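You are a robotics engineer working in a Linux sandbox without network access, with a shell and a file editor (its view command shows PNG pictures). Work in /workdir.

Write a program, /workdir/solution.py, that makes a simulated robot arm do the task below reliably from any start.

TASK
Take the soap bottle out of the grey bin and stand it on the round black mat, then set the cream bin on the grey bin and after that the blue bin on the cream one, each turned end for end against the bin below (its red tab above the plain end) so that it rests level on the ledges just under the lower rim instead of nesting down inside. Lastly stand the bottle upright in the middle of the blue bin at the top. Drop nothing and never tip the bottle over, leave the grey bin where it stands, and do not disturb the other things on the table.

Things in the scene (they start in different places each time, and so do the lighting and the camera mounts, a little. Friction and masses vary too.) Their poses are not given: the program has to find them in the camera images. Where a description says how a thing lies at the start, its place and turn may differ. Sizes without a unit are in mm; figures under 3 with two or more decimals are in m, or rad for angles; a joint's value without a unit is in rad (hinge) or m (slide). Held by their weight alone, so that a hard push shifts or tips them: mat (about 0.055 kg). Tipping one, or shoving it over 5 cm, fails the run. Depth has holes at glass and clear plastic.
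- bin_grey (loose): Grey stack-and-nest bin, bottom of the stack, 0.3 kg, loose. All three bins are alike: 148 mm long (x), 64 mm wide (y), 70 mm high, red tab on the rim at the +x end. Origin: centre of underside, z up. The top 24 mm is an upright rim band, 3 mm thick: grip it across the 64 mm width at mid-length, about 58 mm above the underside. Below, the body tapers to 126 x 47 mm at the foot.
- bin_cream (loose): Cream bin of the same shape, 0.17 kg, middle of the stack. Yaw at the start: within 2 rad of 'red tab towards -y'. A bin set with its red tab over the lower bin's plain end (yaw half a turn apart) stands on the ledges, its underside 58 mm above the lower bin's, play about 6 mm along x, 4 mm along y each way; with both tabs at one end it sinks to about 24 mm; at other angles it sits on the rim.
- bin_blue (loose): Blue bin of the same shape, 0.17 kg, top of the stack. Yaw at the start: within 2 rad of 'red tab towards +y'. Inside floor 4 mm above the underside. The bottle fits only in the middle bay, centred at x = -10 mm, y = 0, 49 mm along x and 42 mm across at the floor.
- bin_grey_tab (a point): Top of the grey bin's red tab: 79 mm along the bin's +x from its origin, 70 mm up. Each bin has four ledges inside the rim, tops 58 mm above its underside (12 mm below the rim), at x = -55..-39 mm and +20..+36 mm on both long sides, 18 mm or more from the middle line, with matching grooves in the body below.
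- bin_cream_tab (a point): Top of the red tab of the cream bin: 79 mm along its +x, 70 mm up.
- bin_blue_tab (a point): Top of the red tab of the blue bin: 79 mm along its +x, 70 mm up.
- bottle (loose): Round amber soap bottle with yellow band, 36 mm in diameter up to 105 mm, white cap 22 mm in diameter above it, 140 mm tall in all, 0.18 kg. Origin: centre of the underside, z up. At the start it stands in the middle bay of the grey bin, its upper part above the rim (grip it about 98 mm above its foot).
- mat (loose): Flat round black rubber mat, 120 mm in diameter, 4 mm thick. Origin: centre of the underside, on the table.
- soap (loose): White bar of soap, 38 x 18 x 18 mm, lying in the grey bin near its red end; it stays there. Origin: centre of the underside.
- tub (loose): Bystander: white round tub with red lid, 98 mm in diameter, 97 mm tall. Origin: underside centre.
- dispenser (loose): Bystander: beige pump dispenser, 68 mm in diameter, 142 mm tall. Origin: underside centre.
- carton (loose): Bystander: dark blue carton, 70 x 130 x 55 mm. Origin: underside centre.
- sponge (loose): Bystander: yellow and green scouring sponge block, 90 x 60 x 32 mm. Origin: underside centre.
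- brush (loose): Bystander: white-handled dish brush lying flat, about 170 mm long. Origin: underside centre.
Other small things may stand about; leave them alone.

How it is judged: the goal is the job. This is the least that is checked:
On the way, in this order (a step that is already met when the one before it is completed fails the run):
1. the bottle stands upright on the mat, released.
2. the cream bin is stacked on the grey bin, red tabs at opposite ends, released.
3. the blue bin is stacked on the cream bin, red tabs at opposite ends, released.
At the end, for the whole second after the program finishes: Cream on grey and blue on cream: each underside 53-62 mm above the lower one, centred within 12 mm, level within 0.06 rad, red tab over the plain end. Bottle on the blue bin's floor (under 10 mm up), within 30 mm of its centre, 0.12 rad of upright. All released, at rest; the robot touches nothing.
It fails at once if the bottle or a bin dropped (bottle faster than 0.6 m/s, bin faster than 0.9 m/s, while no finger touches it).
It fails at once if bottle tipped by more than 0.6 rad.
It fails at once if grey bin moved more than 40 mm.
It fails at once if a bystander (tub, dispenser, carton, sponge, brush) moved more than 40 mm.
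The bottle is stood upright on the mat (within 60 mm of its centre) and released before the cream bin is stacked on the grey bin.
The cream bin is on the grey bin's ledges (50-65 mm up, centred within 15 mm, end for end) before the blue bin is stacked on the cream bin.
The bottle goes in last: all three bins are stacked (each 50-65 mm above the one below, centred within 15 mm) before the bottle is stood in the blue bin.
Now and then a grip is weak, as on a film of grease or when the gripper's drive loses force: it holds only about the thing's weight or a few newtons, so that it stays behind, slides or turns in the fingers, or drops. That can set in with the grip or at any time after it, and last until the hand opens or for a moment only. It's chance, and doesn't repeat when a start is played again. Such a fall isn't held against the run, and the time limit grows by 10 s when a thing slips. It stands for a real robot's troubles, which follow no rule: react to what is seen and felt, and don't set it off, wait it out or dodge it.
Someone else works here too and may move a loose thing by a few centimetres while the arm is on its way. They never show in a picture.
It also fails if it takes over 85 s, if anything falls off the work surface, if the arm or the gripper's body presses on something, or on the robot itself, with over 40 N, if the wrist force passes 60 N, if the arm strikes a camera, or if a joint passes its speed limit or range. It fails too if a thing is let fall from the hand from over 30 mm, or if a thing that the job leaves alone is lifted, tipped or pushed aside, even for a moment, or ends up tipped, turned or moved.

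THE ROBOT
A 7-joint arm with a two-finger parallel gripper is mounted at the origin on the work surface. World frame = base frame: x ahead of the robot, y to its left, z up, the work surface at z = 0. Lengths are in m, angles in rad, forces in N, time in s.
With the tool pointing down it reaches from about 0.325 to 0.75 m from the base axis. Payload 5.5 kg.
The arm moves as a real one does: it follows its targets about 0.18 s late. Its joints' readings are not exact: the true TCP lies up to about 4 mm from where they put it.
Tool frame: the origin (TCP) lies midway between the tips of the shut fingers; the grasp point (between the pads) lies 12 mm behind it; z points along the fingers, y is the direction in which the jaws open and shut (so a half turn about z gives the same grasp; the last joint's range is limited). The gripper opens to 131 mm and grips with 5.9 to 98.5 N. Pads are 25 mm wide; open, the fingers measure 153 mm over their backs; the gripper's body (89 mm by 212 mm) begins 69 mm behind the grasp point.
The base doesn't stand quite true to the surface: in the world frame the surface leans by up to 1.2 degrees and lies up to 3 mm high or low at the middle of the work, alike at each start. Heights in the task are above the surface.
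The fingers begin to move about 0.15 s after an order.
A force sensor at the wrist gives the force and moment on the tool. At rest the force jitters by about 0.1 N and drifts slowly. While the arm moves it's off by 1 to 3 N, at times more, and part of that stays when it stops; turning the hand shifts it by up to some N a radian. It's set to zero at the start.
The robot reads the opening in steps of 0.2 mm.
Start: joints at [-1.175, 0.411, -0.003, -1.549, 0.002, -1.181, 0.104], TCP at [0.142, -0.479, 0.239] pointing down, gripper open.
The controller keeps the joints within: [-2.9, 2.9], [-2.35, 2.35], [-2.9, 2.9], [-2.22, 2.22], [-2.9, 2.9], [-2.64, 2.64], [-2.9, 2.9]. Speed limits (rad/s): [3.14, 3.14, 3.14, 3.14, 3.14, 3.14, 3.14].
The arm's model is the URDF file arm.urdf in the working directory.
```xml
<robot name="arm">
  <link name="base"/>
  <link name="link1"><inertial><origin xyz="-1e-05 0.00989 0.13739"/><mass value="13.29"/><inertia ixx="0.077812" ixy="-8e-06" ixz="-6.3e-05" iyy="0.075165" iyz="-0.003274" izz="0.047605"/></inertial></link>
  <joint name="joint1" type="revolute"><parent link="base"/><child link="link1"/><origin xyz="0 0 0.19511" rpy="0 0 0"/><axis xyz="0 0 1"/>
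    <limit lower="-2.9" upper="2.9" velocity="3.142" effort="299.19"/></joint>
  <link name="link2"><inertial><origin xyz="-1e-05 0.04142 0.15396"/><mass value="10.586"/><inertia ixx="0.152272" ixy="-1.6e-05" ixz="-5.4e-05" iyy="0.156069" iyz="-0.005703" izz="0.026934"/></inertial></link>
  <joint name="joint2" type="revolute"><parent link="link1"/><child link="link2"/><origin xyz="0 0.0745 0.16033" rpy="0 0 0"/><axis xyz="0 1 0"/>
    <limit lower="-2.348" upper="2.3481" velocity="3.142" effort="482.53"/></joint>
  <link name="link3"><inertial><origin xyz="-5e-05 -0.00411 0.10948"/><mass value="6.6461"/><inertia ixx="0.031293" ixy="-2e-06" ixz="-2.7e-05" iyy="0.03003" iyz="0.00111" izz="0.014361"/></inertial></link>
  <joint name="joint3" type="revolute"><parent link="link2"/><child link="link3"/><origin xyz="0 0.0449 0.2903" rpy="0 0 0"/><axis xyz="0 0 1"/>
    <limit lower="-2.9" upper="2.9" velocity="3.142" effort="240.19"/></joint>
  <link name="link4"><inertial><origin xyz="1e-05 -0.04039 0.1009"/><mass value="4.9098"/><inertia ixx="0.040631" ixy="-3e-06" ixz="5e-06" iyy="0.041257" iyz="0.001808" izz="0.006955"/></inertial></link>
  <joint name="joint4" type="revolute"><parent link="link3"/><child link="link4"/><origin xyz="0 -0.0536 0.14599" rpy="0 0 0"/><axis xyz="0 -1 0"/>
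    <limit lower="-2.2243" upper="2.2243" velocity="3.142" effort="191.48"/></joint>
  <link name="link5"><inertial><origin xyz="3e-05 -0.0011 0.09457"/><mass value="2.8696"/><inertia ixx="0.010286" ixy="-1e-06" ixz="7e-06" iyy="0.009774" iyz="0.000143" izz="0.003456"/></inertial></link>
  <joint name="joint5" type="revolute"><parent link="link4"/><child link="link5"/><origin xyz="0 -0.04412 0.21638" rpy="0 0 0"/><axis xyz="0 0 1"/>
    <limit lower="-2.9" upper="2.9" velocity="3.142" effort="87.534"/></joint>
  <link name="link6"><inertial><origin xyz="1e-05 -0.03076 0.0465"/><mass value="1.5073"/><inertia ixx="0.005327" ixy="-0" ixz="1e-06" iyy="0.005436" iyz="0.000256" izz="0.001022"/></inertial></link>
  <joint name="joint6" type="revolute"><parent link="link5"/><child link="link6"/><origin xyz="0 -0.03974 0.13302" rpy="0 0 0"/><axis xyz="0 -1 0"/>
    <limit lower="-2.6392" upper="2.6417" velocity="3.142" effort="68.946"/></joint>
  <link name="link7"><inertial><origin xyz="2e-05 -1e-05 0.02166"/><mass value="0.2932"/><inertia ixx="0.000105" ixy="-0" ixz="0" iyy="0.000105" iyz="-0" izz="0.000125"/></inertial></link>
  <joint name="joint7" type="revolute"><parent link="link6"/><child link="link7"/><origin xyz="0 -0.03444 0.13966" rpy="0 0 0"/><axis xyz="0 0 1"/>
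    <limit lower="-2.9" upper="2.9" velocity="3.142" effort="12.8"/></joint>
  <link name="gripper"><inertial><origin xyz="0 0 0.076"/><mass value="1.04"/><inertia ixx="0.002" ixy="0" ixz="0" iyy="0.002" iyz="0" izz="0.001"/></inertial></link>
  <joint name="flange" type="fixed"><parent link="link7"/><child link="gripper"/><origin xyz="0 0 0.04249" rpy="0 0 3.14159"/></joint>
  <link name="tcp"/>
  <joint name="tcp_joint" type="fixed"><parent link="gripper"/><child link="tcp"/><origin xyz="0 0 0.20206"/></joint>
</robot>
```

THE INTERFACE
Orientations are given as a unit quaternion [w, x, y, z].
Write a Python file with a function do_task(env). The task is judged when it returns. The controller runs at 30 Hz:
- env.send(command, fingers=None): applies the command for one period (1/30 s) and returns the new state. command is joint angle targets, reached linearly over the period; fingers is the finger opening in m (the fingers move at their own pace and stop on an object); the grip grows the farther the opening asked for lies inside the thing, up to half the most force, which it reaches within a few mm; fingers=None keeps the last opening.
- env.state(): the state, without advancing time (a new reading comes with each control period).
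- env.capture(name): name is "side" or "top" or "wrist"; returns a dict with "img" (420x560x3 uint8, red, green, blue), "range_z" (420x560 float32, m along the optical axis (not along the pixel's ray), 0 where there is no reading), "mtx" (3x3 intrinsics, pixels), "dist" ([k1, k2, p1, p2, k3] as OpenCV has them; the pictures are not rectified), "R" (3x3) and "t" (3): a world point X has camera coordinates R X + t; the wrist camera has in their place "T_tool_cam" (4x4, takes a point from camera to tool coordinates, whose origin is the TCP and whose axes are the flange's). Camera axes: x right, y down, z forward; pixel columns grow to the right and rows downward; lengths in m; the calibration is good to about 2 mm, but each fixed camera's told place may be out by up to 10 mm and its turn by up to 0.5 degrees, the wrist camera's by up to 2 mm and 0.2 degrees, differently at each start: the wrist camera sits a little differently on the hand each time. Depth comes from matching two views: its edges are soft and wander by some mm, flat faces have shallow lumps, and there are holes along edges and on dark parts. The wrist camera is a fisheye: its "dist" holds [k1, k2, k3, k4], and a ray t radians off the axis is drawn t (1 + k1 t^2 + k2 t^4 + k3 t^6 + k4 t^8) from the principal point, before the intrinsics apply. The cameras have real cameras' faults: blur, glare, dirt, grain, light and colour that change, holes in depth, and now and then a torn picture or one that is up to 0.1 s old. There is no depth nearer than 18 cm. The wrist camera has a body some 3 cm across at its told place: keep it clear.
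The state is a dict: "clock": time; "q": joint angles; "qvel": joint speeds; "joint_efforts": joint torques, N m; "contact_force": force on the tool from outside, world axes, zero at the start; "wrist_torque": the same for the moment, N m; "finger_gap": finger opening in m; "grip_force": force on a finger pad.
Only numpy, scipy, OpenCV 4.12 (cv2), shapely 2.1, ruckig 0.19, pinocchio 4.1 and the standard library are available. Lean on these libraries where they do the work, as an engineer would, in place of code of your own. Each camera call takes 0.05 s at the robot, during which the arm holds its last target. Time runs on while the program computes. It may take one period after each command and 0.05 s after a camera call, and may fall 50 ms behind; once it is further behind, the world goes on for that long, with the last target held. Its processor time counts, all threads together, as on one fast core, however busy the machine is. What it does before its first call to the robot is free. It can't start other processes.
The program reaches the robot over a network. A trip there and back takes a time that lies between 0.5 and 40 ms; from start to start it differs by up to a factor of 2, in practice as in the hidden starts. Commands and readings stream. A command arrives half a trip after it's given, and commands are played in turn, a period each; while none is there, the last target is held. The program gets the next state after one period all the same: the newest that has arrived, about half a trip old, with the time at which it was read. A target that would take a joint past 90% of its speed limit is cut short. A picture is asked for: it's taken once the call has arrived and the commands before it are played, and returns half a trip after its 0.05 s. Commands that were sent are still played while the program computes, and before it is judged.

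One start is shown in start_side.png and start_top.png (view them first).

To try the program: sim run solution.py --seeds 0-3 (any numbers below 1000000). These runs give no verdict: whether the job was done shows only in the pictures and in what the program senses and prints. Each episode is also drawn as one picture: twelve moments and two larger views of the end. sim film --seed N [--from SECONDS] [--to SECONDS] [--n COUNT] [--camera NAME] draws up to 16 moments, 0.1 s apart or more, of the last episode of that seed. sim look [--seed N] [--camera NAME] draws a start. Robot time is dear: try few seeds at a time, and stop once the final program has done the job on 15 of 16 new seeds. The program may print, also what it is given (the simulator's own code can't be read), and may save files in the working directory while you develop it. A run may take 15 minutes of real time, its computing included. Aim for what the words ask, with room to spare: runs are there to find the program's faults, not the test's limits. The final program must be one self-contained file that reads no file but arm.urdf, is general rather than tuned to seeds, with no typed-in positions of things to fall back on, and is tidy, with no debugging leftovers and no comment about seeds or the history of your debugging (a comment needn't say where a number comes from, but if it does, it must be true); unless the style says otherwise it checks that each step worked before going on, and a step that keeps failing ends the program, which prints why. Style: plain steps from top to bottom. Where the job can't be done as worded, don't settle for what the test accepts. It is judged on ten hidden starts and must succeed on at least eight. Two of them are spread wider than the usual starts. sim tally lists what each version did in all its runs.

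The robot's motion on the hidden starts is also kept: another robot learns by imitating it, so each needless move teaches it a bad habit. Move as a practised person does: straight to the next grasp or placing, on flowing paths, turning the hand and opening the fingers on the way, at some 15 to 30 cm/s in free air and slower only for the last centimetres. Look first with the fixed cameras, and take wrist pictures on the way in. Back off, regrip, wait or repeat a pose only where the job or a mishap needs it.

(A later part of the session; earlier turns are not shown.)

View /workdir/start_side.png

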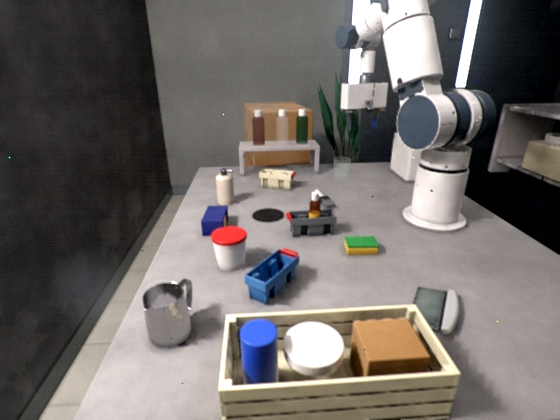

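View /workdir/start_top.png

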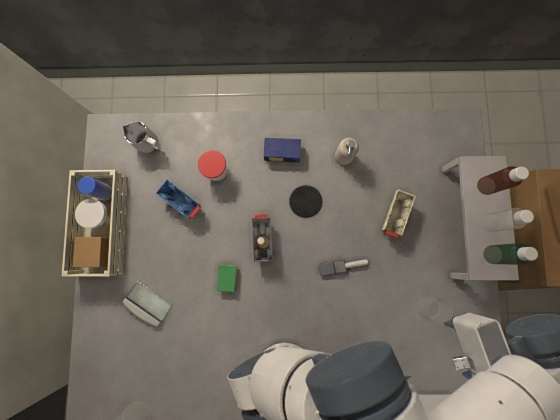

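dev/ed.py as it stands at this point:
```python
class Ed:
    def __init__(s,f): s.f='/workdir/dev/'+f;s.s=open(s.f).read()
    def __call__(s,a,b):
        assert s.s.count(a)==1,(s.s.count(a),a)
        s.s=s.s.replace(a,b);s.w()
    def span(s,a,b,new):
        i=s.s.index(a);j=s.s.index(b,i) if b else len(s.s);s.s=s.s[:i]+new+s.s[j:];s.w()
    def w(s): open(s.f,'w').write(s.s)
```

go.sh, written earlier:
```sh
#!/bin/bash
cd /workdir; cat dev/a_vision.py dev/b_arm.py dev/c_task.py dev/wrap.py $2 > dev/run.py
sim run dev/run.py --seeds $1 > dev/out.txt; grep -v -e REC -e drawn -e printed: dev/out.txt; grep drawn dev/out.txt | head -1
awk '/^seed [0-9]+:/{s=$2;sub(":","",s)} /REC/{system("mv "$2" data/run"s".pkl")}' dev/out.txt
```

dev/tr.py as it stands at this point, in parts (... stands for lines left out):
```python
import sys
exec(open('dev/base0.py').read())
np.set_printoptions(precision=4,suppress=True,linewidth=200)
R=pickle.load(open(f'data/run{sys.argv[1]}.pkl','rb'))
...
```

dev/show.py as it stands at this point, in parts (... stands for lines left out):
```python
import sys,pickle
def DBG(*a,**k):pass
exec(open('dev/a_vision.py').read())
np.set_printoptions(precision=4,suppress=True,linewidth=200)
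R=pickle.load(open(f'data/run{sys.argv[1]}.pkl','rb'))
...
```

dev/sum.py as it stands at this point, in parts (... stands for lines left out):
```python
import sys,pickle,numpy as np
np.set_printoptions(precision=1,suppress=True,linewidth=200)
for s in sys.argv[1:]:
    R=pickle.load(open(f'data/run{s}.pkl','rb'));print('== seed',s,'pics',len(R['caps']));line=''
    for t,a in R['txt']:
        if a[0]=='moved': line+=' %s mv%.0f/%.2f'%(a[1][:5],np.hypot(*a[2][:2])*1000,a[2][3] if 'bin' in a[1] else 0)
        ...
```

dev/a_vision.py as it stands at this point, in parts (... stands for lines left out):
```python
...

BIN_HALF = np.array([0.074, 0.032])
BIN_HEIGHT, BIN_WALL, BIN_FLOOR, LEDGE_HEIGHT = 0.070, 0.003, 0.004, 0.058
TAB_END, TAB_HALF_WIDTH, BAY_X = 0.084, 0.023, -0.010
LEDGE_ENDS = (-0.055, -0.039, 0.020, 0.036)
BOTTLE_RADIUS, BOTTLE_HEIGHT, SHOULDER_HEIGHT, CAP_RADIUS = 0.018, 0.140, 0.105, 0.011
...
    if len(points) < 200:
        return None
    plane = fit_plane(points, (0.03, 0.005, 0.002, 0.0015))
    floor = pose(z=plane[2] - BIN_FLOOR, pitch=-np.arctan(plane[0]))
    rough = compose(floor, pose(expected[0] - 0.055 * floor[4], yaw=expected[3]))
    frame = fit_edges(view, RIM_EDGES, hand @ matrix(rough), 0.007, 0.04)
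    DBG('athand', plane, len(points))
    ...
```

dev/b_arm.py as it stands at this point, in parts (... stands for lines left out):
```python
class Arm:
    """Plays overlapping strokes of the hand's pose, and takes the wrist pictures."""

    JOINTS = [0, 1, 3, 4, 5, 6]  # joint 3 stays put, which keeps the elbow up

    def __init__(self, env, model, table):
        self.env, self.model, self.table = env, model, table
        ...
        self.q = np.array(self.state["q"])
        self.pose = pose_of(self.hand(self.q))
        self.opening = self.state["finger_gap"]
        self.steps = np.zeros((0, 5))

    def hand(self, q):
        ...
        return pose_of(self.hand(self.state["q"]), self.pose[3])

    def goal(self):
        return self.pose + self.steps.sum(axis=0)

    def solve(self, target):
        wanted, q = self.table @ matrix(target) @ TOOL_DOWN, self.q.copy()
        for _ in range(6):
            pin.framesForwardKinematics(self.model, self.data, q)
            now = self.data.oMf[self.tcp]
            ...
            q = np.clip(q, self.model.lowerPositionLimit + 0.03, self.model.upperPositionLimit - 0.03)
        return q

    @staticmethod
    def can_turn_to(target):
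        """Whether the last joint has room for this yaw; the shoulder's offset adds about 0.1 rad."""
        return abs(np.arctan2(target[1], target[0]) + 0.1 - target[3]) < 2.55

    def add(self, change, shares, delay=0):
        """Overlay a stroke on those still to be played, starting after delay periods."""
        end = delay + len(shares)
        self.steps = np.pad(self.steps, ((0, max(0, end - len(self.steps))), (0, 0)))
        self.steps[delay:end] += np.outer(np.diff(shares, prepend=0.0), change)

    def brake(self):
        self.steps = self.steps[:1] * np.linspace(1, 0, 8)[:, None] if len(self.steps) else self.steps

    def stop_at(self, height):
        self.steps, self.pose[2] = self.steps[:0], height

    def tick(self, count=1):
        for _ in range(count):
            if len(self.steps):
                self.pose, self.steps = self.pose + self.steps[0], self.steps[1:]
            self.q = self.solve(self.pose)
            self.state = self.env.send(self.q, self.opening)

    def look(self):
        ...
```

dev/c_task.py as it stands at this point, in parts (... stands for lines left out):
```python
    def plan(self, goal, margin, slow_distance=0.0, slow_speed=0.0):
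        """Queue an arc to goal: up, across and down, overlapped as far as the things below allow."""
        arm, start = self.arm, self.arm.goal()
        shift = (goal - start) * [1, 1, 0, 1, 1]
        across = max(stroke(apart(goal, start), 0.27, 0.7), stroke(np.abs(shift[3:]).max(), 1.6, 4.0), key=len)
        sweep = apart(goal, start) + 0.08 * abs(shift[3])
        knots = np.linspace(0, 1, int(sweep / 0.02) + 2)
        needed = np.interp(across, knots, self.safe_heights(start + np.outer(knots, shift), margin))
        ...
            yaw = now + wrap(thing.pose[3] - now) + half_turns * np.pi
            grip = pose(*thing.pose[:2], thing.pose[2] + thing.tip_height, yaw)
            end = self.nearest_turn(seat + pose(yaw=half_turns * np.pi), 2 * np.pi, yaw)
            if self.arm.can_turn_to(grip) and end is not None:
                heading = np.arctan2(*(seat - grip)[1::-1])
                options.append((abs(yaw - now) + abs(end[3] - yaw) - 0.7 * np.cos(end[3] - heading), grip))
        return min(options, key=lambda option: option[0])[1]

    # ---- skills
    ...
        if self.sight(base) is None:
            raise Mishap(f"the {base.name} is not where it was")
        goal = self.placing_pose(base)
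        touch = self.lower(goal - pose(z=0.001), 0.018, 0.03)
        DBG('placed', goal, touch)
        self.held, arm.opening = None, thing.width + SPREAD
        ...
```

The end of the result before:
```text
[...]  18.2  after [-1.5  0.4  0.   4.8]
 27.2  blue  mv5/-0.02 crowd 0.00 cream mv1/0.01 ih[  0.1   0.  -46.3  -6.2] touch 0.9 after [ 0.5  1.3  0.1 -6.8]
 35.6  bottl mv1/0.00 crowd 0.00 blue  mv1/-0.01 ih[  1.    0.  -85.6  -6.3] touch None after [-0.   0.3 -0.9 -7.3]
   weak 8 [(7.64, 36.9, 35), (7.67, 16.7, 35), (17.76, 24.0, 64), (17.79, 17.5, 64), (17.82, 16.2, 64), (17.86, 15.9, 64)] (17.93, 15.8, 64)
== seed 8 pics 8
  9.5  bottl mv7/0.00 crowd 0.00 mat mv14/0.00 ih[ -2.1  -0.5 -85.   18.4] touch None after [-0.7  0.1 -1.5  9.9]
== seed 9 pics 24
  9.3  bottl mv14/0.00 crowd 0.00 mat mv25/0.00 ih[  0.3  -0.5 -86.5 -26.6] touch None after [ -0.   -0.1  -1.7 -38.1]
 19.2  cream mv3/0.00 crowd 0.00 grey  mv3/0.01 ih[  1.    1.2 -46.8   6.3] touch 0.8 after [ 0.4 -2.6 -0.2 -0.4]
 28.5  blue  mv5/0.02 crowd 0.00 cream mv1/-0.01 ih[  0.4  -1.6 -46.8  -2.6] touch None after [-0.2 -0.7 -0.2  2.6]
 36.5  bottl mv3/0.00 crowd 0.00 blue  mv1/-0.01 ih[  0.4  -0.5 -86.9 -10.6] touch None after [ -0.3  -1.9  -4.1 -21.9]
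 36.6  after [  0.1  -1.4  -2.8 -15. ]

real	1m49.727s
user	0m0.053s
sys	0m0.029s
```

```bash
cd /workdir; cat > dev/t4.py <<'E'
exec(open('dev/base0.py').read())
np.set_printoptions(precision=2,suppress=True,linewidth=200)
for r,z in((.33,.05),(.4,.05),(.4,.33),(.55,.05),(.55,.2),(.72,.05),(.72,.33),(.78,.2)):
    q=np.array([0,.41,0,-1.55,0,-1.18,0.]);o=[]
    for q3 in(0,.3,.6,.9,.3,-.3,-.6,-.9):
        q[2]=q3
        for _ in range(3):q=ik(tool([r,0,z,0]),q)
        o.append(q[6])
        if q3==0:q0=q.copy()
    print(r,z,np.array(o),q0,q)
def DBG(*a,**k):pass
exec(open('dev/a_vision.py').read())
Z=[]
for s in range(2,10):
  R=pickle.load(open(f'data/run{s}.pkl','rb'));View.rays={}
  for t,tag,i,fr,n,f,hand,held,ih in R['ov']:
    if held=='bottle':
        v=View('wrist',R['caps'][i][1],fr);P=into(hand,v.points.reshape(-1,3));L=into(matrix(ih),P)
        k=(abs(np.hypot(L[:,0],L[:,1])-.018)<.0015)&(abs(P[:,1])<.014)&(L[:,2]<.082)&(L[:,2]>.008)
        Z.append((np.percentile(P[k,2],[2,50,90,96,98,99])+.084)*1000)
print(np.mean(Z,0),np.std(Z,0))
E
python3 dev/t4.py; python3 dev/tr.py 9; python3 dev/show.py 3 >/dev/null
```

View /workdir/m2.png

View /workdir/m.png

```text
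0.33 0.05 [ 0.16  0.43  0.66  0.85  0.43 -0.17 -0.51 -0.82] [ 0.16  0.43  0.   -2.29  0.   -0.43  0.16] [ 0.67  0.96 -0.9  -1.92  1.05 -0.83 -0.82]
0.4 0.05 [ 0.13  0.39  0.61  0.8   0.39 -0.16 -0.46 -0.72] [ 0.13  0.52  0.   -2.08  0.   -0.54  0.13] [ 0.61  1.03 -0.9  -1.72  1.   -0.92 -0.72]
0.4 0.33 [ 0.13  0.16  0.16  0.13  0.16  0.07 -0.03 -0.2 ] [ 0.13  0.13  0.   -1.66 -0.   -1.36  0.13] [ 0.7   0.52 -0.9  -1.41  0.41 -1.4  -0.2 ]
0.55 0.05 [ 0.1   0.32  0.52  0.71  0.32 -0.13 -0.34 -0.52] [ 0.1   0.74  0.   -1.59 -0.   -0.81  0.1 ] [ 0.46  1.2  -0.9  -1.25  0.94 -1.12 -0.52]
0.55 0.2 [ 0.1   0.22  0.34  0.46  0.22 -0.05 -0.21 -0.37] [ 0.1   0.55  0.   -1.44  0.   -1.15  0.1 ] [ 0.45  0.97 -0.9  -1.14  0.73 -1.34 -0.37]
0.72 0.05 [ 0.07  0.21  0.36  0.51  0.21 -0.04 -0.13 -0.21] [ 0.07  1.1   0.   -0.81 -0.   -1.23  0.07] [ 0.21  1.42 -0.9  -0.53  0.91 -1.39 -0.21]
0.72 0.33 [ 0.07 -0.03  0.11  0.2   0.11  0.04  0.14  0.25] [ 0.07  0.99  0.   -0.25 -0.   -1.9   0.07] [-0.16  1.31 -0.9   0.46  1.06 -2.09  0.25]
0.78 0.2 [ 0.07 97.5  97.29 97.32 97.27 97.41 97.26 97.  ] [ 0.07  1.22  0.   -0.15 -0.   -1.77  0.07] [-75.4  -23.89  -0.9  -13.05  73.08  14.17  97.  ]
[28.01 51.56 66.94 68.44 68.99 69.38] [0.73 0.76 0.65 0.55 0.51 0.47]
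```

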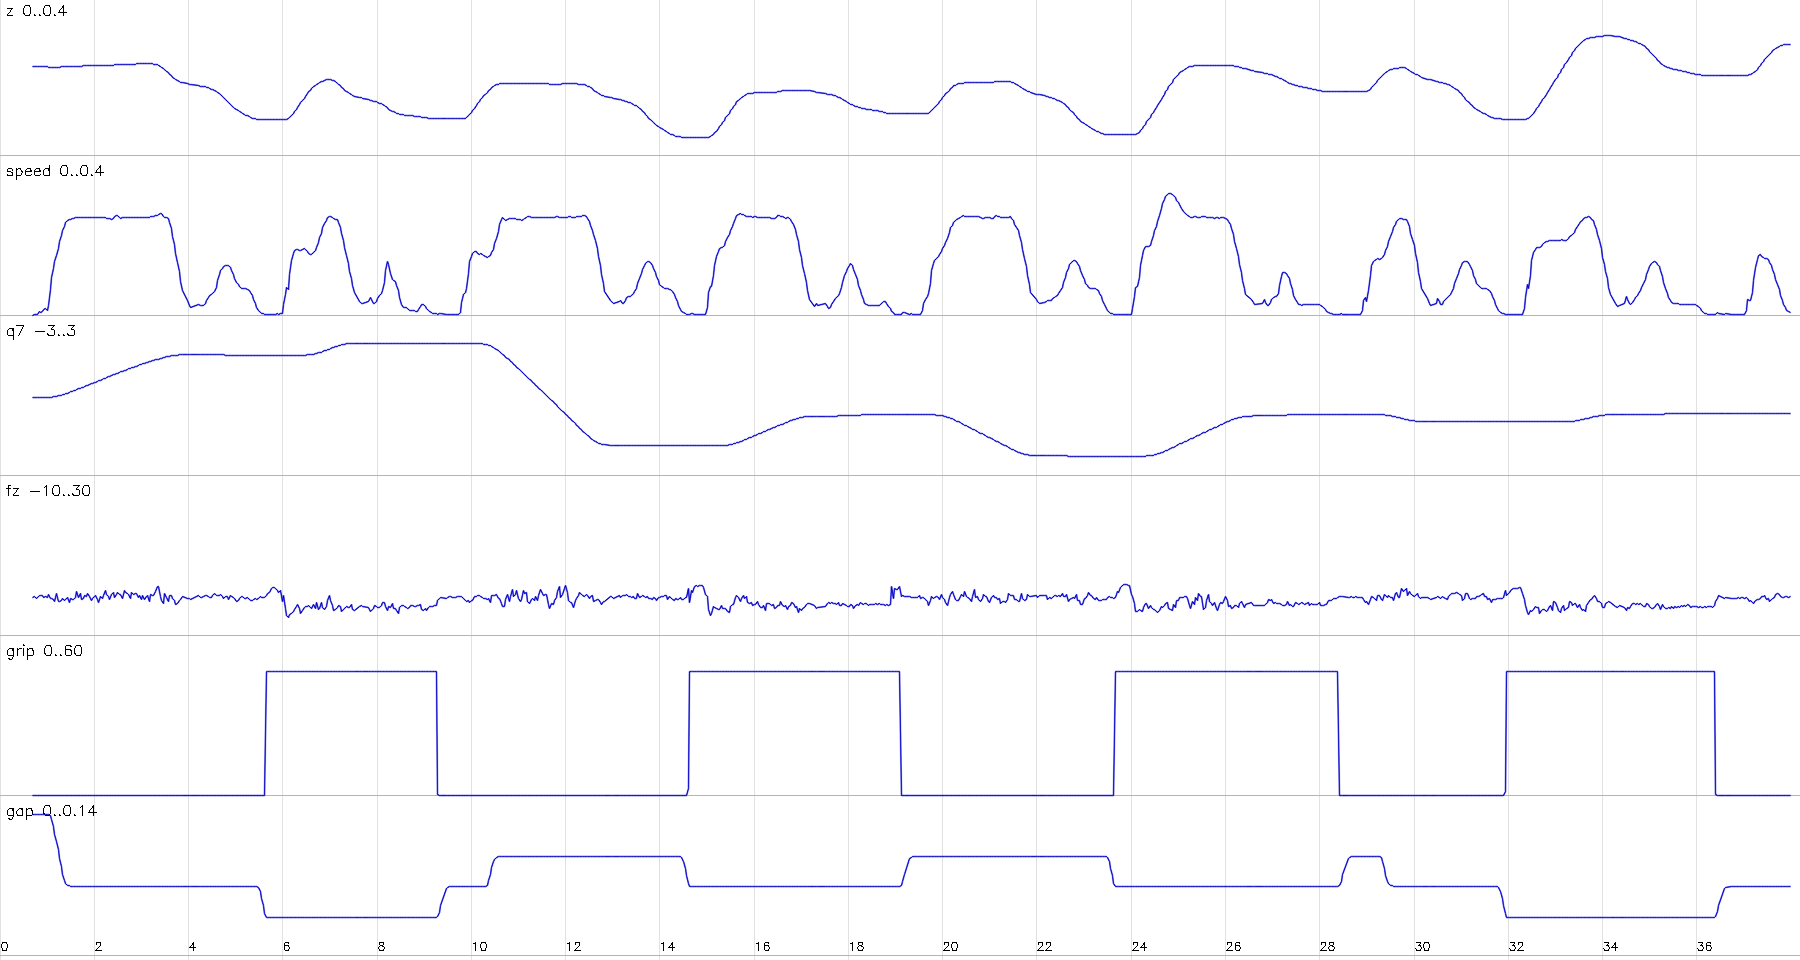

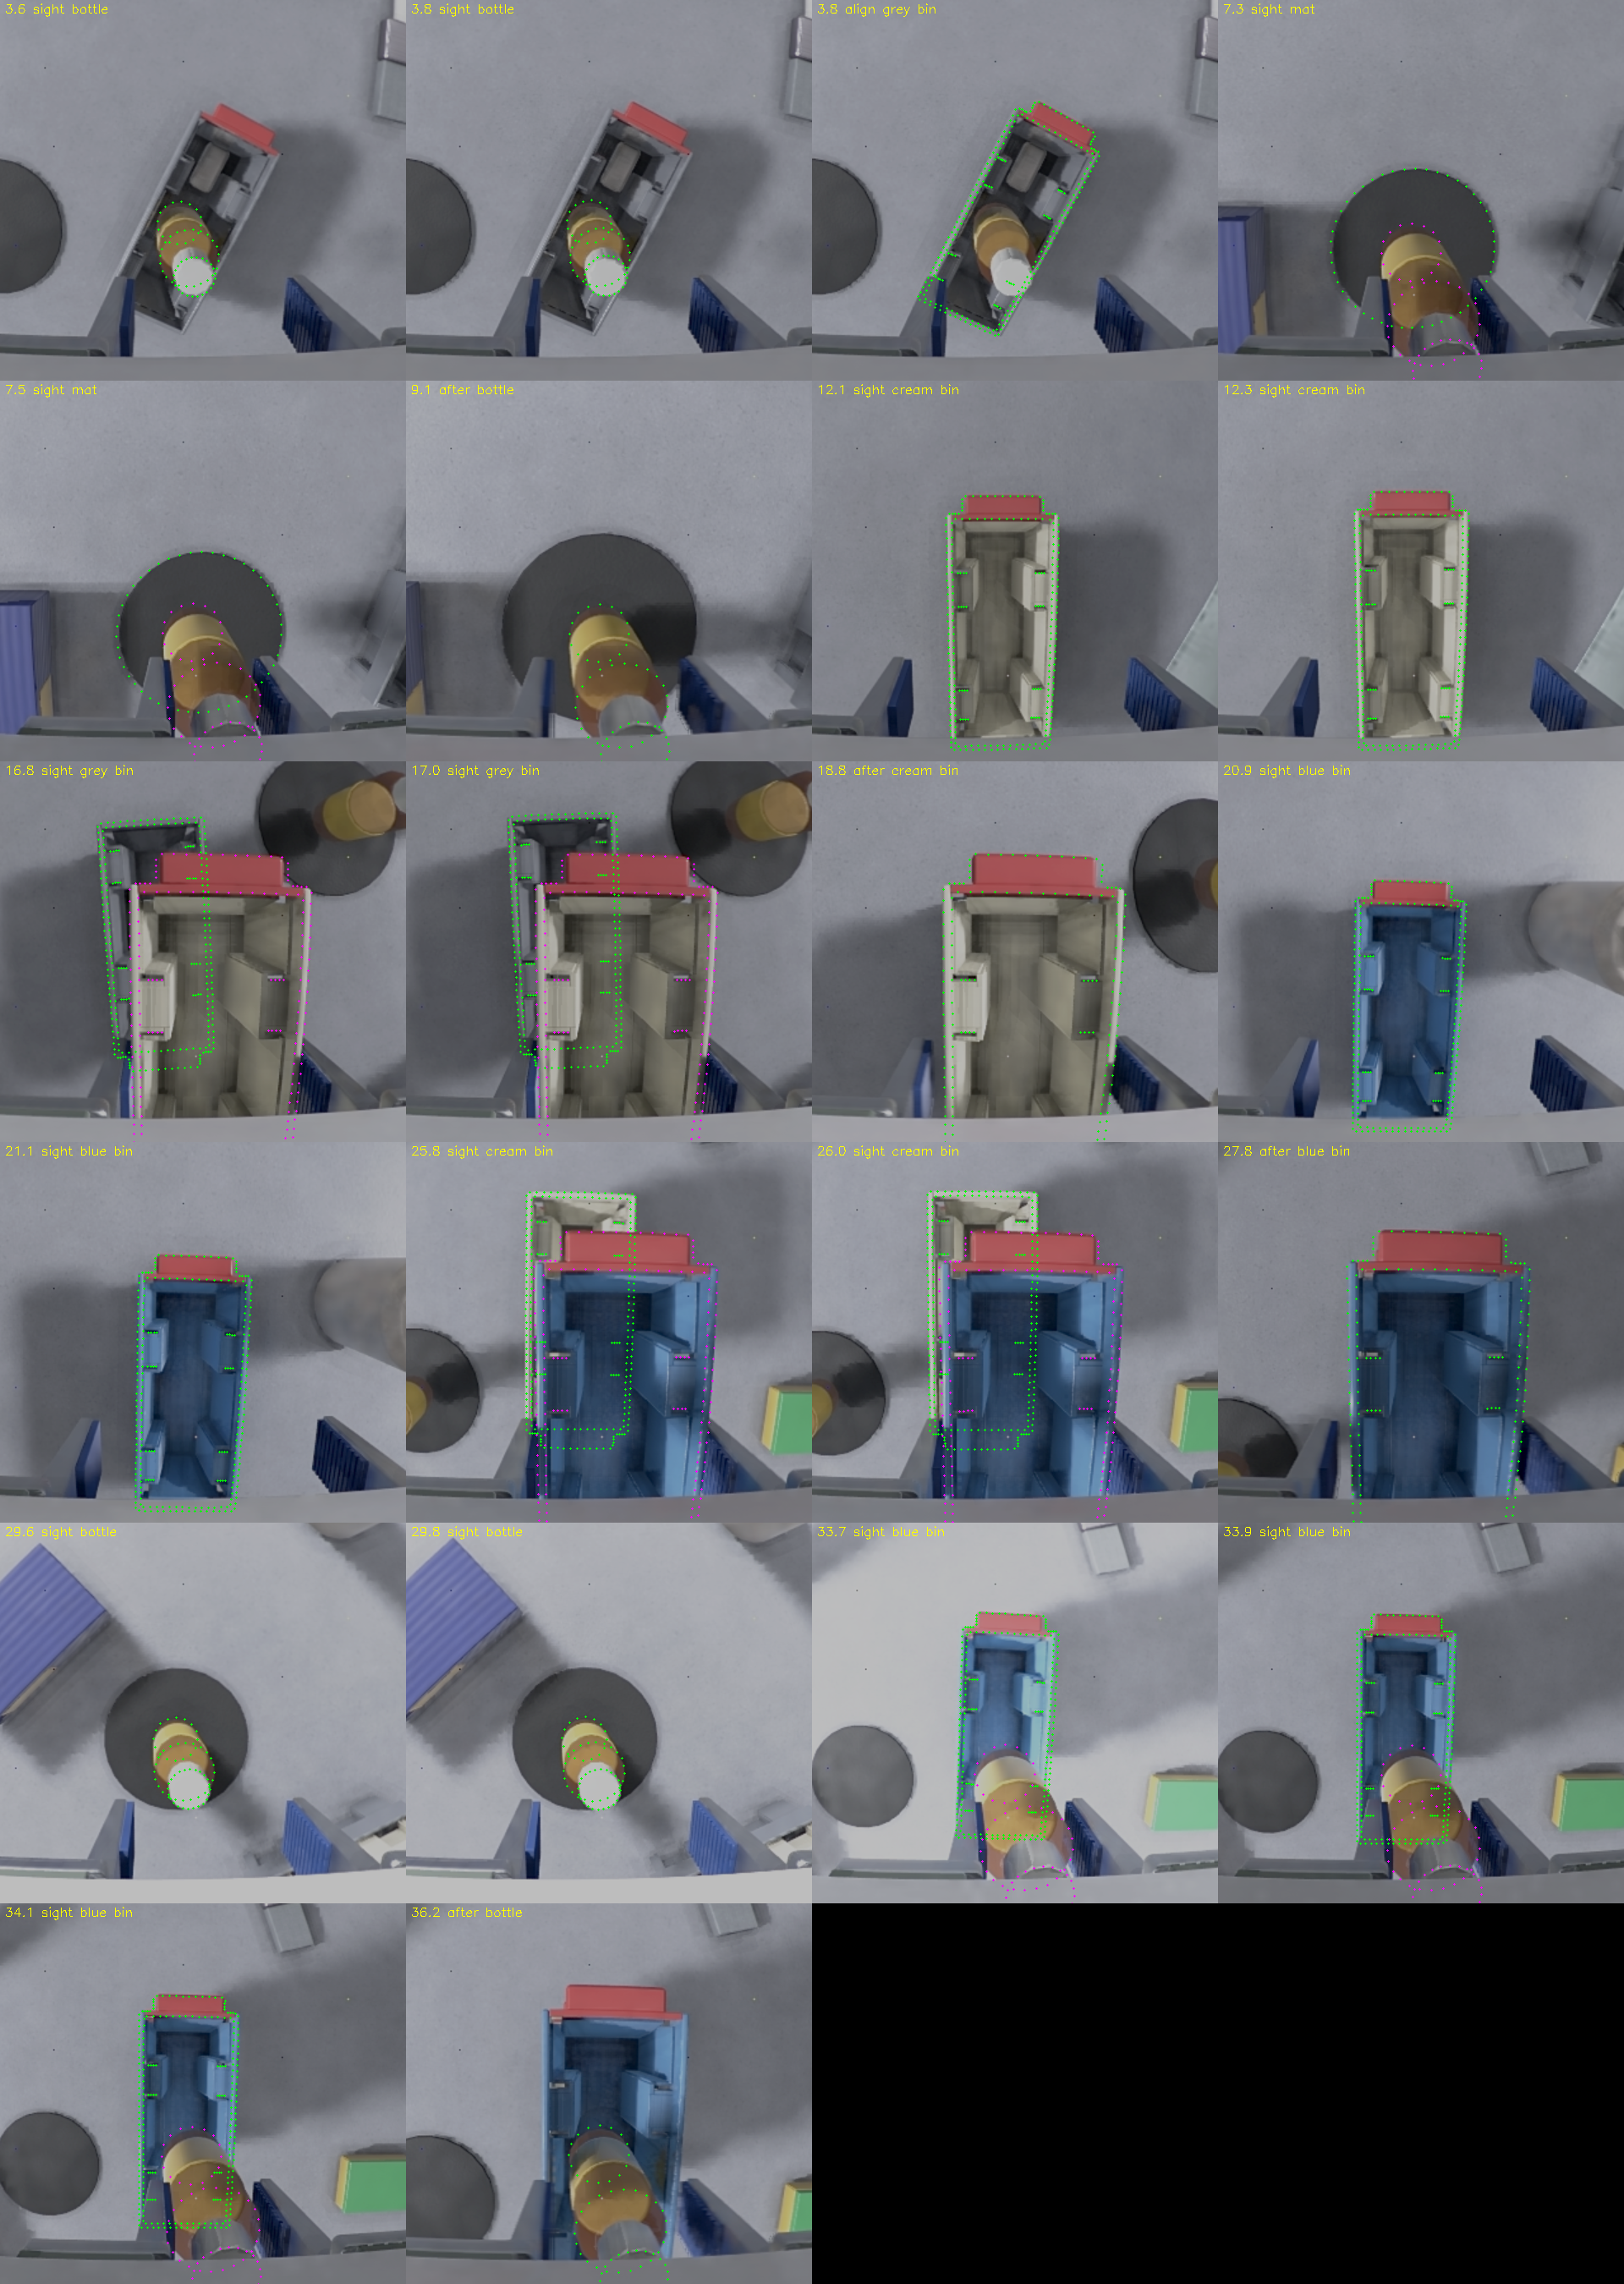

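```bash
cd /workdir; PYTHONPATH=dev python3 - <<'E'
from ed import Ed
R=Ed('a_vision.py')
R("BAND_TOP = 0.070","BAND_TOP = 0.069")
R('''    axis = pose(*fit.x[:2], pitch=np.arctan(fit.x[2]))
''','''    lean = fit.x[2] if abs(fit.x[2]) > 0.06 else 0.0  # less is within the noise
    axis = pose(fit.x[0] + (fit.x[2] - lean) * z.mean(), fit.x[1], pitch=np.arctan(lean))
''')
R("[:, 2], 96)","[:, 2], 98)")
R('''    floor = pose(z=plane[2] - BIN_FLOOR, pitch=-np.arctan(plane[0]))
''','''    slope = plane[0] if abs(plane[0]) > 0.02 else 0.0  # less is within the noise
    floor = pose(z=plane[2] - BIN_FLOOR, pitch=-np.arctan(slope))
''')
R("0.084, 0.023, -0.010","0.084, 0.022, -0.010")
R=Ed('b_arm.py')
R('''  # joint 3 stays put, which keeps the elbow up
''','''  # joint 3 is set apart: it swivels the elbow
    SHOULDER = np.array([0.0, 0.0, 0.355])
    WRIST_TO_TCP = 0.384
    WRIST_RANGE = (0.385, 0.770)  # distance from the shoulder, between a folded and a straight elbow
''')
R("        self.steps = np.zeros((0, 5))","        self.steps = np.zeros((0, 6))  # per period: change of the pose and of joint 3")
R("self.steps.sum(axis=0)\n","self.steps[:, :5].sum(axis=0)\n")
R('''    def solve(self, target):
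        wanted, q = self.table @ matrix(target) @ TOOL_DOWN, self.q.copy()
''','''    def lean_into_reach(self, tool):
        """Tilt a tool frame about its TCP just enough to keep the wrist within the arm's range."""
        wrist = tool[:3, 3] - self.WRIST_TO_TCP * tool[:3, 2] - self.SHOULDER
        span, radius = np.linalg.norm(wrist), np.linalg.norm(wrist[:2])
        too_near, too_far = 0.003 * np.logaddexp(0, (span - np.array(self.WRIST_RANGE)) * [-1, 1] / 0.003)
        angle = (too_far - too_near) * span / (radius * self.WRIST_TO_TCP)
        tool[:3, :3] = pin.exp3(angle * np.array([wrist[1], -wrist[0], 0.0]) / radius) @ tool[:3, :3]
        return tool

    def solve(self, target):
        wanted, q = self.lean_into_reach(self.table @ matrix(target) @ TOOL_DOWN), self.q.copy()
''')
R.span("    @staticmethod","    def brake",'''    @staticmethod
    def twist(target):
        """The last joint's angle at a pose with the elbow up; the shoulder's offset adds 0.1 rad."""
        return np.arctan2(target[1], target[0]) + 0.1 - target[3]

    def can_turn_to(self, target):
        return abs(self.twist(target)) < 2.75

    def swivel_for(self, target):
        """Further turn of joint 3 that relieves the last joint when it nears the end of its range."""
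        twist = self.twist(target)
        wanted = -np.sign(twist) * np.clip(1.7 * (abs(twist) - 2.65), 0.0, 0.95)
        return wanted - self.q[2] - self.steps[:, 5].sum()

    def add(self, change, shares, delay=0, swivel=0.0):
        """Overlay a stroke on those still to be played, starting after delay periods."""
        end = delay + len(shares)
        self.steps = np.pad(self.steps, ((0, max(0, end - len(self.steps))), (0, 0)))
        self.steps[delay:end] += np.outer(np.diff(shares, prepend=0.0), [*change, swivel])

''')
R('''                self.pose, self.steps = self.pose + self.steps[0], self.steps[1:]
''','''                self.pose = self.pose + self.steps[0, :5]
                self.q[2] += self.steps[0, 5]
                self.steps = self.steps[1:]
''')
R("self.env.send(self.q,","self.env.send(self.q.copy(),")
R=Ed('c_task.py')
R('''        shift = (goal - start) * [1, 1, 0, 1, 1]
        across = max(stroke(apart(goal, start), 0.26, 0.7), stroke(np.abs(shift[3:]).max(), 1.6, 4.0), key=len)
''','''        shift, swivel = (goal - start) * [1, 1, 0, 1, 1], arm.swivel_for(goal)
        turn = max(abs(shift[3]), 2 * abs(shift[4]), 2 * abs(swivel))
        across = max(stroke(apart(goal, start), 0.26, 0.7), stroke(turn, 1.6, 4.0), key=len)
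''')
R('''            if self.arm.can_turn_to(grip) and end is not None:
                heading = np.arctan2(*(seat - grip)[1::-1])
                options.append((abs(yaw - now) + abs(end[3] - yaw) - 0.7 * np.cos(end[3] - heading), grip))
''','''            if abs(self.arm.twist(grip)) <= np.pi and end is not None:
                camera_ahead = np.cos(end[3] - np.arctan2(seat[1] - grip[1], seat[0] - grip[0]))
                strain = max(0.0, abs(self.arm.twist(grip)) - 2.65)
                options.append((abs(yaw - now) + abs(end[3] - yaw) - 0.7 * camera_ahead + 8 * strain, grip))
''')
R("goal - pose(z=0.0005)","goal - pose(z=0.001)")
E
time dev/go.sh 6,8,10-21 || true; python3 dev/sum.py 6 8 {10..21}
```

```text
seed 6: ran (38.93 s, 0.61 s of it while the program computed)
  peaks (forces smoothed over 0.04 s; joint_speed as a share of its limit): {'wrist_N': 7.22, 'joint_speed': 0.42}
    Done: the bins are stacked and the bottle stands in the blue one.
seed 8: ran (41.33 s, 1.25 s of it while the program computed)
  peaks (forces smoothed over 0.04 s; joint_speed as a share of its limit): {'wrist_N': 7.01, 'joint_speed': 0.47}; upsets: ['mat was moved 16 mm at 7.3 s']
    Weak grip on the cream bin.
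    Weak grip on the cream bin.
    Trying again: no firm grip on the cream bin.
    Weak grip on the cream bin.
    Weak grip on the cream bin.
    Trying again: no firm grip on the cream bin.
    Weak grip on the cream bin.
    Weak grip on the cream bin.
    Trying again: no firm grip on the cream bin.
    Weak grip on the cream bin.
    Weak grip on the cream bin.
    Gave up: no firm grip on the cream bin.
seed 10: ran (37.04 s, 0.53 s of it while the program computed)
  peaks (forces smoothed over 0.04 s; joint_speed as a share of its limit): {'wrist_N': 8.89, 'joint_speed': 0.57}
    Done: the bins are stacked and the bottle stands in the blue one.
seed 11: ran (36.41 s, 0.57 s of it while the program computed)
  peaks (forces smoothed over 0.04 s; joint_speed as a share of its limit): {'wrist_N': 14.03, 'joint_speed': 0.65}
    Done: the bins are stacked and the bottle stands in the blue one.
seed 12: ran (42.28 s, 0.73 s of it while the program computed)
  peaks (forces smoothed over 0.04 s; joint_speed as a share of its limit): {'wrist_N': 8.51, 'joint_speed': 0.66}
    Trying again: the blue bin slipped out of the fingers.
    Done: the bins are stacked and the bottle stands in the blue one.
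seed 13: ran (37.72 s, 0.6 s of it while the program computed)
  peaks (forces smoothed over 0.04 s; joint_speed as a share of its limit): {'wrist_N': 12.9, 'joint_speed': 0.46}; upsets: ['mat was moved 32 mm at 4.2 s']
    Done: the bins are stacked and the bottle stands in the blue one.
seed 14: ran (36.58 s, 0.55 s of it while the program computed)
  peaks (forces smoothed over 0.04 s; joint_speed as a share of its limit): {'wrist_N': 7.49, 'joint_speed': 0.51}
    Done: the bins are stacked and the bottle stands in the blue one.
seed 15: ran (37.89 s, 0.72 s of it while the program computed)
  peaks (forces smoothed over 0.04 s; joint_speed as a share of its limit): {'wrist_N': 13.67, 'joint_speed': 0.42}
    Done: the bins are stacked and the bottle stands in the blue one.
seed 16: ran (37.06 s, 0.51 s of it while the program computed)
  peaks (forces smoothed over 0.04 s; joint_speed as a share of its limit): {'wrist_N': 9.92, 'joint_speed': 0.46}; upsets: ['mat was moved 20 mm at 3.7 s']
    Done: the bins are stacked and the bottle stands in the blue one.
seed 17: ran (37.03 s, 0.5 s of it while the program computed)
  peaks (forces smoothed over 0.04 s; joint_speed as a share of its limit): {'wrist_N': 12.87, 'joint_speed': 0.41}
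    Done: the bins are stacked and the bottle stands in the blue one.
seed 18: ran (37.18 s, 0.63 s of it while the program computed)
  peaks (forces smoothed over 0.04 s; joint_speed as a share of its limit): {'wrist_N': 12.14, 'joint_speed': 0.59}; upsets: ['mat was moved 35 mm at 7.4 s']
    Done: the bins are stacked and the bottle stands in the blue one.
seed 19: ran (47.79 s, 1.05 s of it while the program computed)
  peaks (forces smoothed over 0.04 s; joint_speed as a share of its limit): {'wrist_N': 12.47, 'joint_speed': 0.59}
    Trying again: the cream bin slipped out of the fingers.
    Trying again: the blue bin slipped out of the fingers.
    Done: the bins are stacked and the bottle stands in the blue one.
seed 20: ran (38.55 s, 0.46 s of it while the program computed)
  peaks (forces smoothed over 0.04 s; joint_speed as a share of its limit): {'wrist_N': 10.91, 'joint_speed': 0.53}; upsets: ['mat was moved 26 mm at 3.0 s']
    Done: the bins are stacked and the bottle stands in the blue one.
seed 21: ran (38.73 s, 0.42 s of it while the program computed)
  peaks (forces smoothed over 0.04 s; joint_speed as a share of its limit): {'wrist_N': 23.01, 'joint_speed': 0.66}
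    Done: the bins are stacked and the bottle stands in the blue one.
14 run
seed 6 drawn, picture: /workdir/pics/film_37_6.png
== seed 6 pics 23
  8.8  bottl mv4/0.00 crowd 0.00 mat mv6/0.00 ih[ -1.2  -0.6 -84.3  -0. ] touch 1.2 after [ 0.2 -0.3  0.1 -0.7]
 18.5  cream mv2/0.09 crowd 0.00 grey  mv2/0.01 ih[ -0.   -0.4 -46.1   0. ] touch 1.4 after [-1.  -0.6 -0.   1. ]
 28.2  blue  mv3/0.00 crowd 0.00 cream mv1/0.00 ih[ -0.4  -0.  -46.    0. ] touch 1.5 after [ 1.  -0.3  0.3 -1. ]
 36.3  bottl mv2/0.00 crowd 0.00 blue  mv1/-0.01 ih[ -1.3  -0.1 -84.   -0. ] touch 1.6 after [ 0.1  0.6  0.3 -0.7]
== seed 8 pics 22
  9.4  bottl mv7/0.00 crowd 0.00 mat mv14/0.00 ih[ -1.   -0.3 -84.   -0. ] touch 1.6 after [-0.4  0.6  0.7  0.5]
 17.9  cream mv0/0.00 crowd 0.00 MISHAP no firm grip on the cream bin
 19.7  search 0.058 None
 19.9  search 0.0 [0.4 0.2 0.  0.5 0. ]
 25.2  cream mv2/-0.00 crowd 0.00 MISHAP no firm grip on the cream bin
 27.0  search 0.058 None
 27.3  search 0.0 [0.4 0.2 0.  0.5 0. ]
 32.6  cream mv2/-0.00 crowd 0.00 MISHAP no firm grip on the cream bin
 34.4  search 0.058 None
 34.7  search 0.0 [0.4 0.2 0.  0.5 0. ]
 40.0  cream mv2/-0.00 crowd 0.00 MISHAP no firm grip on the cream bin
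== seed 10 pics 23
  9.3  bottl mv5/0.00 crowd 0.00 mat mv4/0.00 ih[ -1.1   0.7 -84.   -0. ] touch 1.4 after [-2.   0.6  0.4  0.1]
 17.9  cream mv3/0.04 crowd 0.00 grey  mv6/0.00 ih[  0.4   1.2 -46.4   0. ] touch 1.3 after [ 1.  -0.2  0.2 -1.1]
 26.5  blue  mv5/-0.01 crowd 0.00 cream mv1/0.00 ih[  1.9   1.2 -46.3  -0. ] touch 1.8 after [-0.1  0.1  0.3  0.6]
 34.3  bottl mv2/0.00 crowd 0.00 blue  mv1/-0.01 ih[  0.3   0.8 -84.8  -0. ] touch 1.2 after [ 0.3  0.4  0.4 -0.4]
== seed 11 pics 25
  8.8  bottl mv6/0.00 crowd 0.00 mat mv4/0.00 ih[ -1.1  -0.9 -83.2  -0. ] touch 2.2 after [ 0.7 -0.4  0.5 -1. ]
 17.6  cream mv5/0.05 crowd 0.50 grey  mv1/0.00 ih[ -0.4  -1.6 -46.5   0. ] touch 1.4 after [ 0.9  1.2 -0.3 -1.3]
 26.0  blue  mv3/0.01 crowd 0.00 cream mv2/0.01 ih[  0.8  -1.6 -48.9   0. ] touch 1.8 after [ 0.2 -0.6  0.   0.9]
 33.7  bottl mv2/0.00 crowd 0.00 blue  mv1/-0.01 ih[ -1.3  -1.2 -83.6  -0. ] touch 2.3 after [-0.2  0.4  0.8 -0.8]
   weak 2 [(22.73, 27.7, 64), (22.76, 14.3, 64)] (22.76, 14.3, 64)
== seed 12 pics 28
  8.9  bottl mv7/0.00 crowd 0.00 mat mv6/0.00 ih[ -1.9  -0.1 -84.8  -0. ] touch 0.8 after [-0.6 -0.6 -0.8 -0.7]
 18.1  cream mv5/0.02 crowd 0.00 grey  mv1/-0.00 ih[  0.8  -0.8 -46.    0. ] touch 1.6 after [ 1.1 -0.1  0.  -1.2]
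 22.9  blue  mv1/-0.00 crowd 0.00 MISHAP the blue bin slipped out of the fingers
 24.4  search 0.116 None
 24.7  search 0.0 [0.5 0.3 0.  1.6 0. ]
 32.0  blue  mv4/0.03 crowd 0.00 cream mv1/-0.01 ih[ -0.   -0.4 -46.2  -0. ] touch 1.2 after [-0.2  0.  -0.   0.2]
 39.7  bottl mv2/0.00 crowd 0.00 blue  mv0/0.00 ih[  0.4   0.2 -97.7  -0. ] touch 1.3 after [-1.8  0.4 -0.4 -0.5]
   weak 34 [(22.37, 36.9, 64), (22.4, 11.7, 64), (22.43, 5.4, 64), (22.47, 4.5, 64), (22.5, 4.3, 64), (22.53, 4.2, 64)] (35.98, 20.3, 35)
== seed 13 pics 23
  9.4  bottl mv10/0.00 crowd 0.00 mat mv32/0.00 ih[ -0.6  -1.1 -85.5  -0. ] touch None after [ 1.8  1.2  0.7 -0.6]
 19.4  cream mv4/0.03 crowd 0.00 grey  mv4/-0.00 ih[ -1.5  -1.2 -46.1  -0. ] touch 2.0 after [ 0.1 -1.8  0.3  0.8]
 27.2  blue  mv5/-0.01 crowd 0.00 cream mv1/-0.01 ih[ -0.4  -2.  -45.8   0. ] touch 1.9 after [ 0.5  0.2  0.5 -0.9]
 35.1  bottl mv2/0.00 crowd 0.00 blue  mv1/-0.02 ih[  0.   -0.7 -83.9  -0. ] touch 2.0 after [-0.1 -0.8  0.5  0.6]
   weak 7 [(5.84, 36.8, 35), (5.88, 11.7, 35), (5.91, 4.7, 36), (5.94, 3.6, 36), (5.97, 3.4, 36), (6.01, 3.3, 36)] (6.04, 3.3, 36)
== seed 14 pics 23
  8.7  bottl mv11/0.00 crowd 0.00 mat mv4/0.00 ih[ -1.6  -0.6 -84.   -0. ] touch 1.5 after [-0.3  0.1  0.1 -0.6]
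 17.1  cream mv1/-0.00 crowd 0.00 grey  mv6/0.02 ih[ -1.6  -0.8 -46.3  -0. ] touch 1.2 after [ 0.1 -0.9 -0.  -0.4]
 26.0  blue  mv4/-0.00 crowd 0.00 cream mv3/0.01 ih[ -1.2  -1.2 -45.9   0. ] touch 1.4 after [-0.1  0.3  0.1 -0.5]
 33.9  bottl mv2/0.00 crowd 0.00 blue  mv1/-0.01 ih[ -1.7  -0.5 -84.   -0. ] touch 1.4 after [ 1.2 -0.9  0.3  0.4]
== seed 15 pics 23
  8.9  bottl mv4/0.00 crowd 0.00 mat mv4/0.00 ih[ -1.3   1.  -84.4  -0. ] touch 1.1 after [-1.9 11.4 -0.  -0.3]
 18.5  cream mv5/0.01 crowd 0.00 grey  mv6/-0.01 ih[  1.2   1.2 -46.6  -0. ] touch 1.9 after [ 0.9 -0.3 -0.  -1.5]
 27.2  blue  mv3/-0.02 crowd 0.00 cream mv1/-0.01 ih[ -1.2   0.8 -46.6  -0. ] touch 1.2 after [-0.3 -0.2 -0.1  0.4]
 35.2  bottl mv2/0.00 crowd 0.00 blue  mv1/-0.01 ih[ -1.4   0.5 -84.3  -0. ] touch 0.9 after [-0.1  1.9 -0.5 -0.6]
== seed 16 pics 24
  9.2  bottl mv8/0.00 crowd 0.00 mat mv20/0.00 ih[ -1.5   0.  -84.   -0. ] touch 1.4 after [ 1.   0.3  0.1 -0.9]
 18.6  cream mv3/0.00 crowd 0.00 grey  mv3/0.00 ih[ -0.    0.4 -46.2  -0. ] touch 1.5 after [ 1.3  0.7  0.3 -1.6]
 26.4  blue  mv4/0.02 crowd 0.00 cream mv1/0.00 ih[ -0.4   0.  -45.9  -0. ] touch 1.5 after [-0.8 -0.7  0.3  0.7]
 34.4  bottl mv2/0.00 crowd 0.00 blue  mv1/-0.01 ih[ -1.5  -0.7 -83.6  -0. ] touch 1.9 after [-0.5  0.5  0.4 -0.4]
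== seed 17 pics 23
  8.8  bottl mv12/0.00 crowd 0.00 mat mv4/0.00 ih[  0.7   0.4 -83.7  -0. ] touch 1.5 after [-1.  -0.2  1.  -0.3]
 18.6  cream mv7/0.04 crowd 0.29 grey  mv2/0.01 ih[ -0.8  -0.4 -46.    0. ] touch 2.1 after [ 0.1  1.   0.3 -0.2]
 26.6  blue  mv2/0.01 crowd 0.00 cream mv1/-0.01 ih[  1.6  -0.4 -45.6   0. ] touch 1.5 after [-0.3 -0.6  0.6  0.7]
 34.4  bottl mv2/0.00 crowd 0.00 blue  mv1/-0.01 ih[  0.4   0.1 -83.4  -0. ] touch 2.5 after [-1.2  0.   0.7  0.3]
== seed 18 pics 23
  9.6  bottl mv5/0.00 crowd 0.00 mat mv36/0.00 ih[ -0.6  -0.9 -83.   -0. ] touch 2.3 after [ 1.6  0.2  0.7 -2.6]
 18.4  cream mv4/0.09 crowd 0.00 grey  mv2/0.01 ih[ -1.2  -1.2 -45.7  -0. ] touch 2.1 after [ 1.  -0.2  0.3 -0.4]
 26.8  blue  mv8/0.00 crowd 0.00 cream mv4/0.00 ih[ -0.4  -1.2 -48.5  -0. ] touch 2.4 after [ 0.1  1.   0.7 -0.7]
 34.5  bottl mv2/0.00 crowd 0.00 blue  mv1/0.00 ih[ -0.3  -0.4 -82.8  -0. ] touch 3.1 after [-0.2 -0.2  1.3 -0.1]
   weak 3 [(23.62, 36.9, 64), (23.65, 13.7, 64), (23.68, 10.2, 64)] (23.68, 10.2, 64)
== seed 19 pics 31
  8.6  bottl mv11/0.00 crowd 0.00 mat mv0/0.00 ih[ -1.1   0.8 -83.4  -0. ] touch 1.8 after [ 0.4  0.1  0.7 -0.3]
 13.4  cream mv6/0.00 crowd 0.00 MISHAP the cream bin slipped out of the fingers
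 14.7  search 0.058 None
 15.0  search 0.0 [ 0.4  0.2  0.  -0.3  0. ]
 22.0  cream mv1/-0.00 crowd 0.00 grey  mv2/-0.01 ih[ -0.8   1.2 -46.3  -0. ] touch 1.1 after [-0.4  0.3 -0.2  0. ]
 26.5  blue  mv2/-0.00 crowd 0.00 MISHAP the blue bin slipped out of the fingers
 28.1  search 0.116 None
 28.3  search 0.0 [ 0.5 -0.2  0.  -2.7  0. ]
 37.2  blue  mv2/-0.01 crowd 0.00 cream mv3/0.00 ih[  0.    0.  -46.3   0. ] touch 1.6 after [ 0.2 -0.6 -0.1  0.1]
 45.1  bottl mv2/0.00 crowd 0.00 blue  mv1/-0.01 ih[  0.8   0.7 -83.5  -0. ] touch 2.0 after [-0.5 -1.3  0.4  0.8]
   weak 35 [(13.24, 16.2, 64), (13.28, 10.5, 64), (13.31, 9.5, 64), (13.34, 9.2, 64), (13.38, 0.0, 54), (13.41, 0.0, 47)] (26.7, 0.0, 40)
== seed 20 pics 24
  8.8  bottl mv2/0.00 crowd 0.00 mat mv28/0.00 ih[ -1.9  -0.5 -84.6  -0. ] touch 1.2 after [ 12.2 -23.7  -0.1  -0.4]
 17.6  cream mv1/0.00 crowd 0.00 grey  mv3/-0.03 ih[ -0.4  -0.  -46.8   0. ] touch 0.6 after [-0.1  0.4 -0.  -0.1]
 27.2  blue  mv4/0.01 crowd 0.00 cream mv1/0.01 ih[ -0.    0.  -46.6   0. ] touch 0.6 after [-0.4 -0.2 -0.2 -0.3]
 35.9  bottl mv1/0.00 crowd 0.00 blue  mv1/0.01 ih[ -0.9   0.1 -85.1  -0. ] touch 1.5 after [ 0.1 -0.4  0.1  0. ]
== seed 21 pics 23
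  8.8  bottl mv10/0.00 crowd 0.00 mat mv4/0.00 ih[  0.3   0.1 -83.7  -0. ] touch 1.7 after [ 0.3 -0.2  0.7 -0.4]
 18.5  cream mv1/0.01 crowd 0.00 grey  mv6/-0.04 ih[ -1.2  -0.4 -46.5   0. ] touch 1.4 after [ 0.6  0.4  0.2 -0.9]
 28.0  blue  mv3/0.01 crowd 0.00 cream mv2/-0.01 ih[ -0.4  -1.2 -46.5  -0. ] touch 4.2 after [-0.1 -0.5  0.3  0.5]
 36.0  bottl mv2/0.00 crowd 0.00 blue  mv1/-0.00 ih[ -0.6  -0.2 -83.9  -0. ] touch 1.5 after [-0.7 -0.2 -0.2  0.2]
   weak 2 [(27.44, 36.9, 64), (27.48, 16.3, 64)] (27.48, 16.3, 64)

real	3m47.005s
user	0m0.063s
sys	0m0.052s
```

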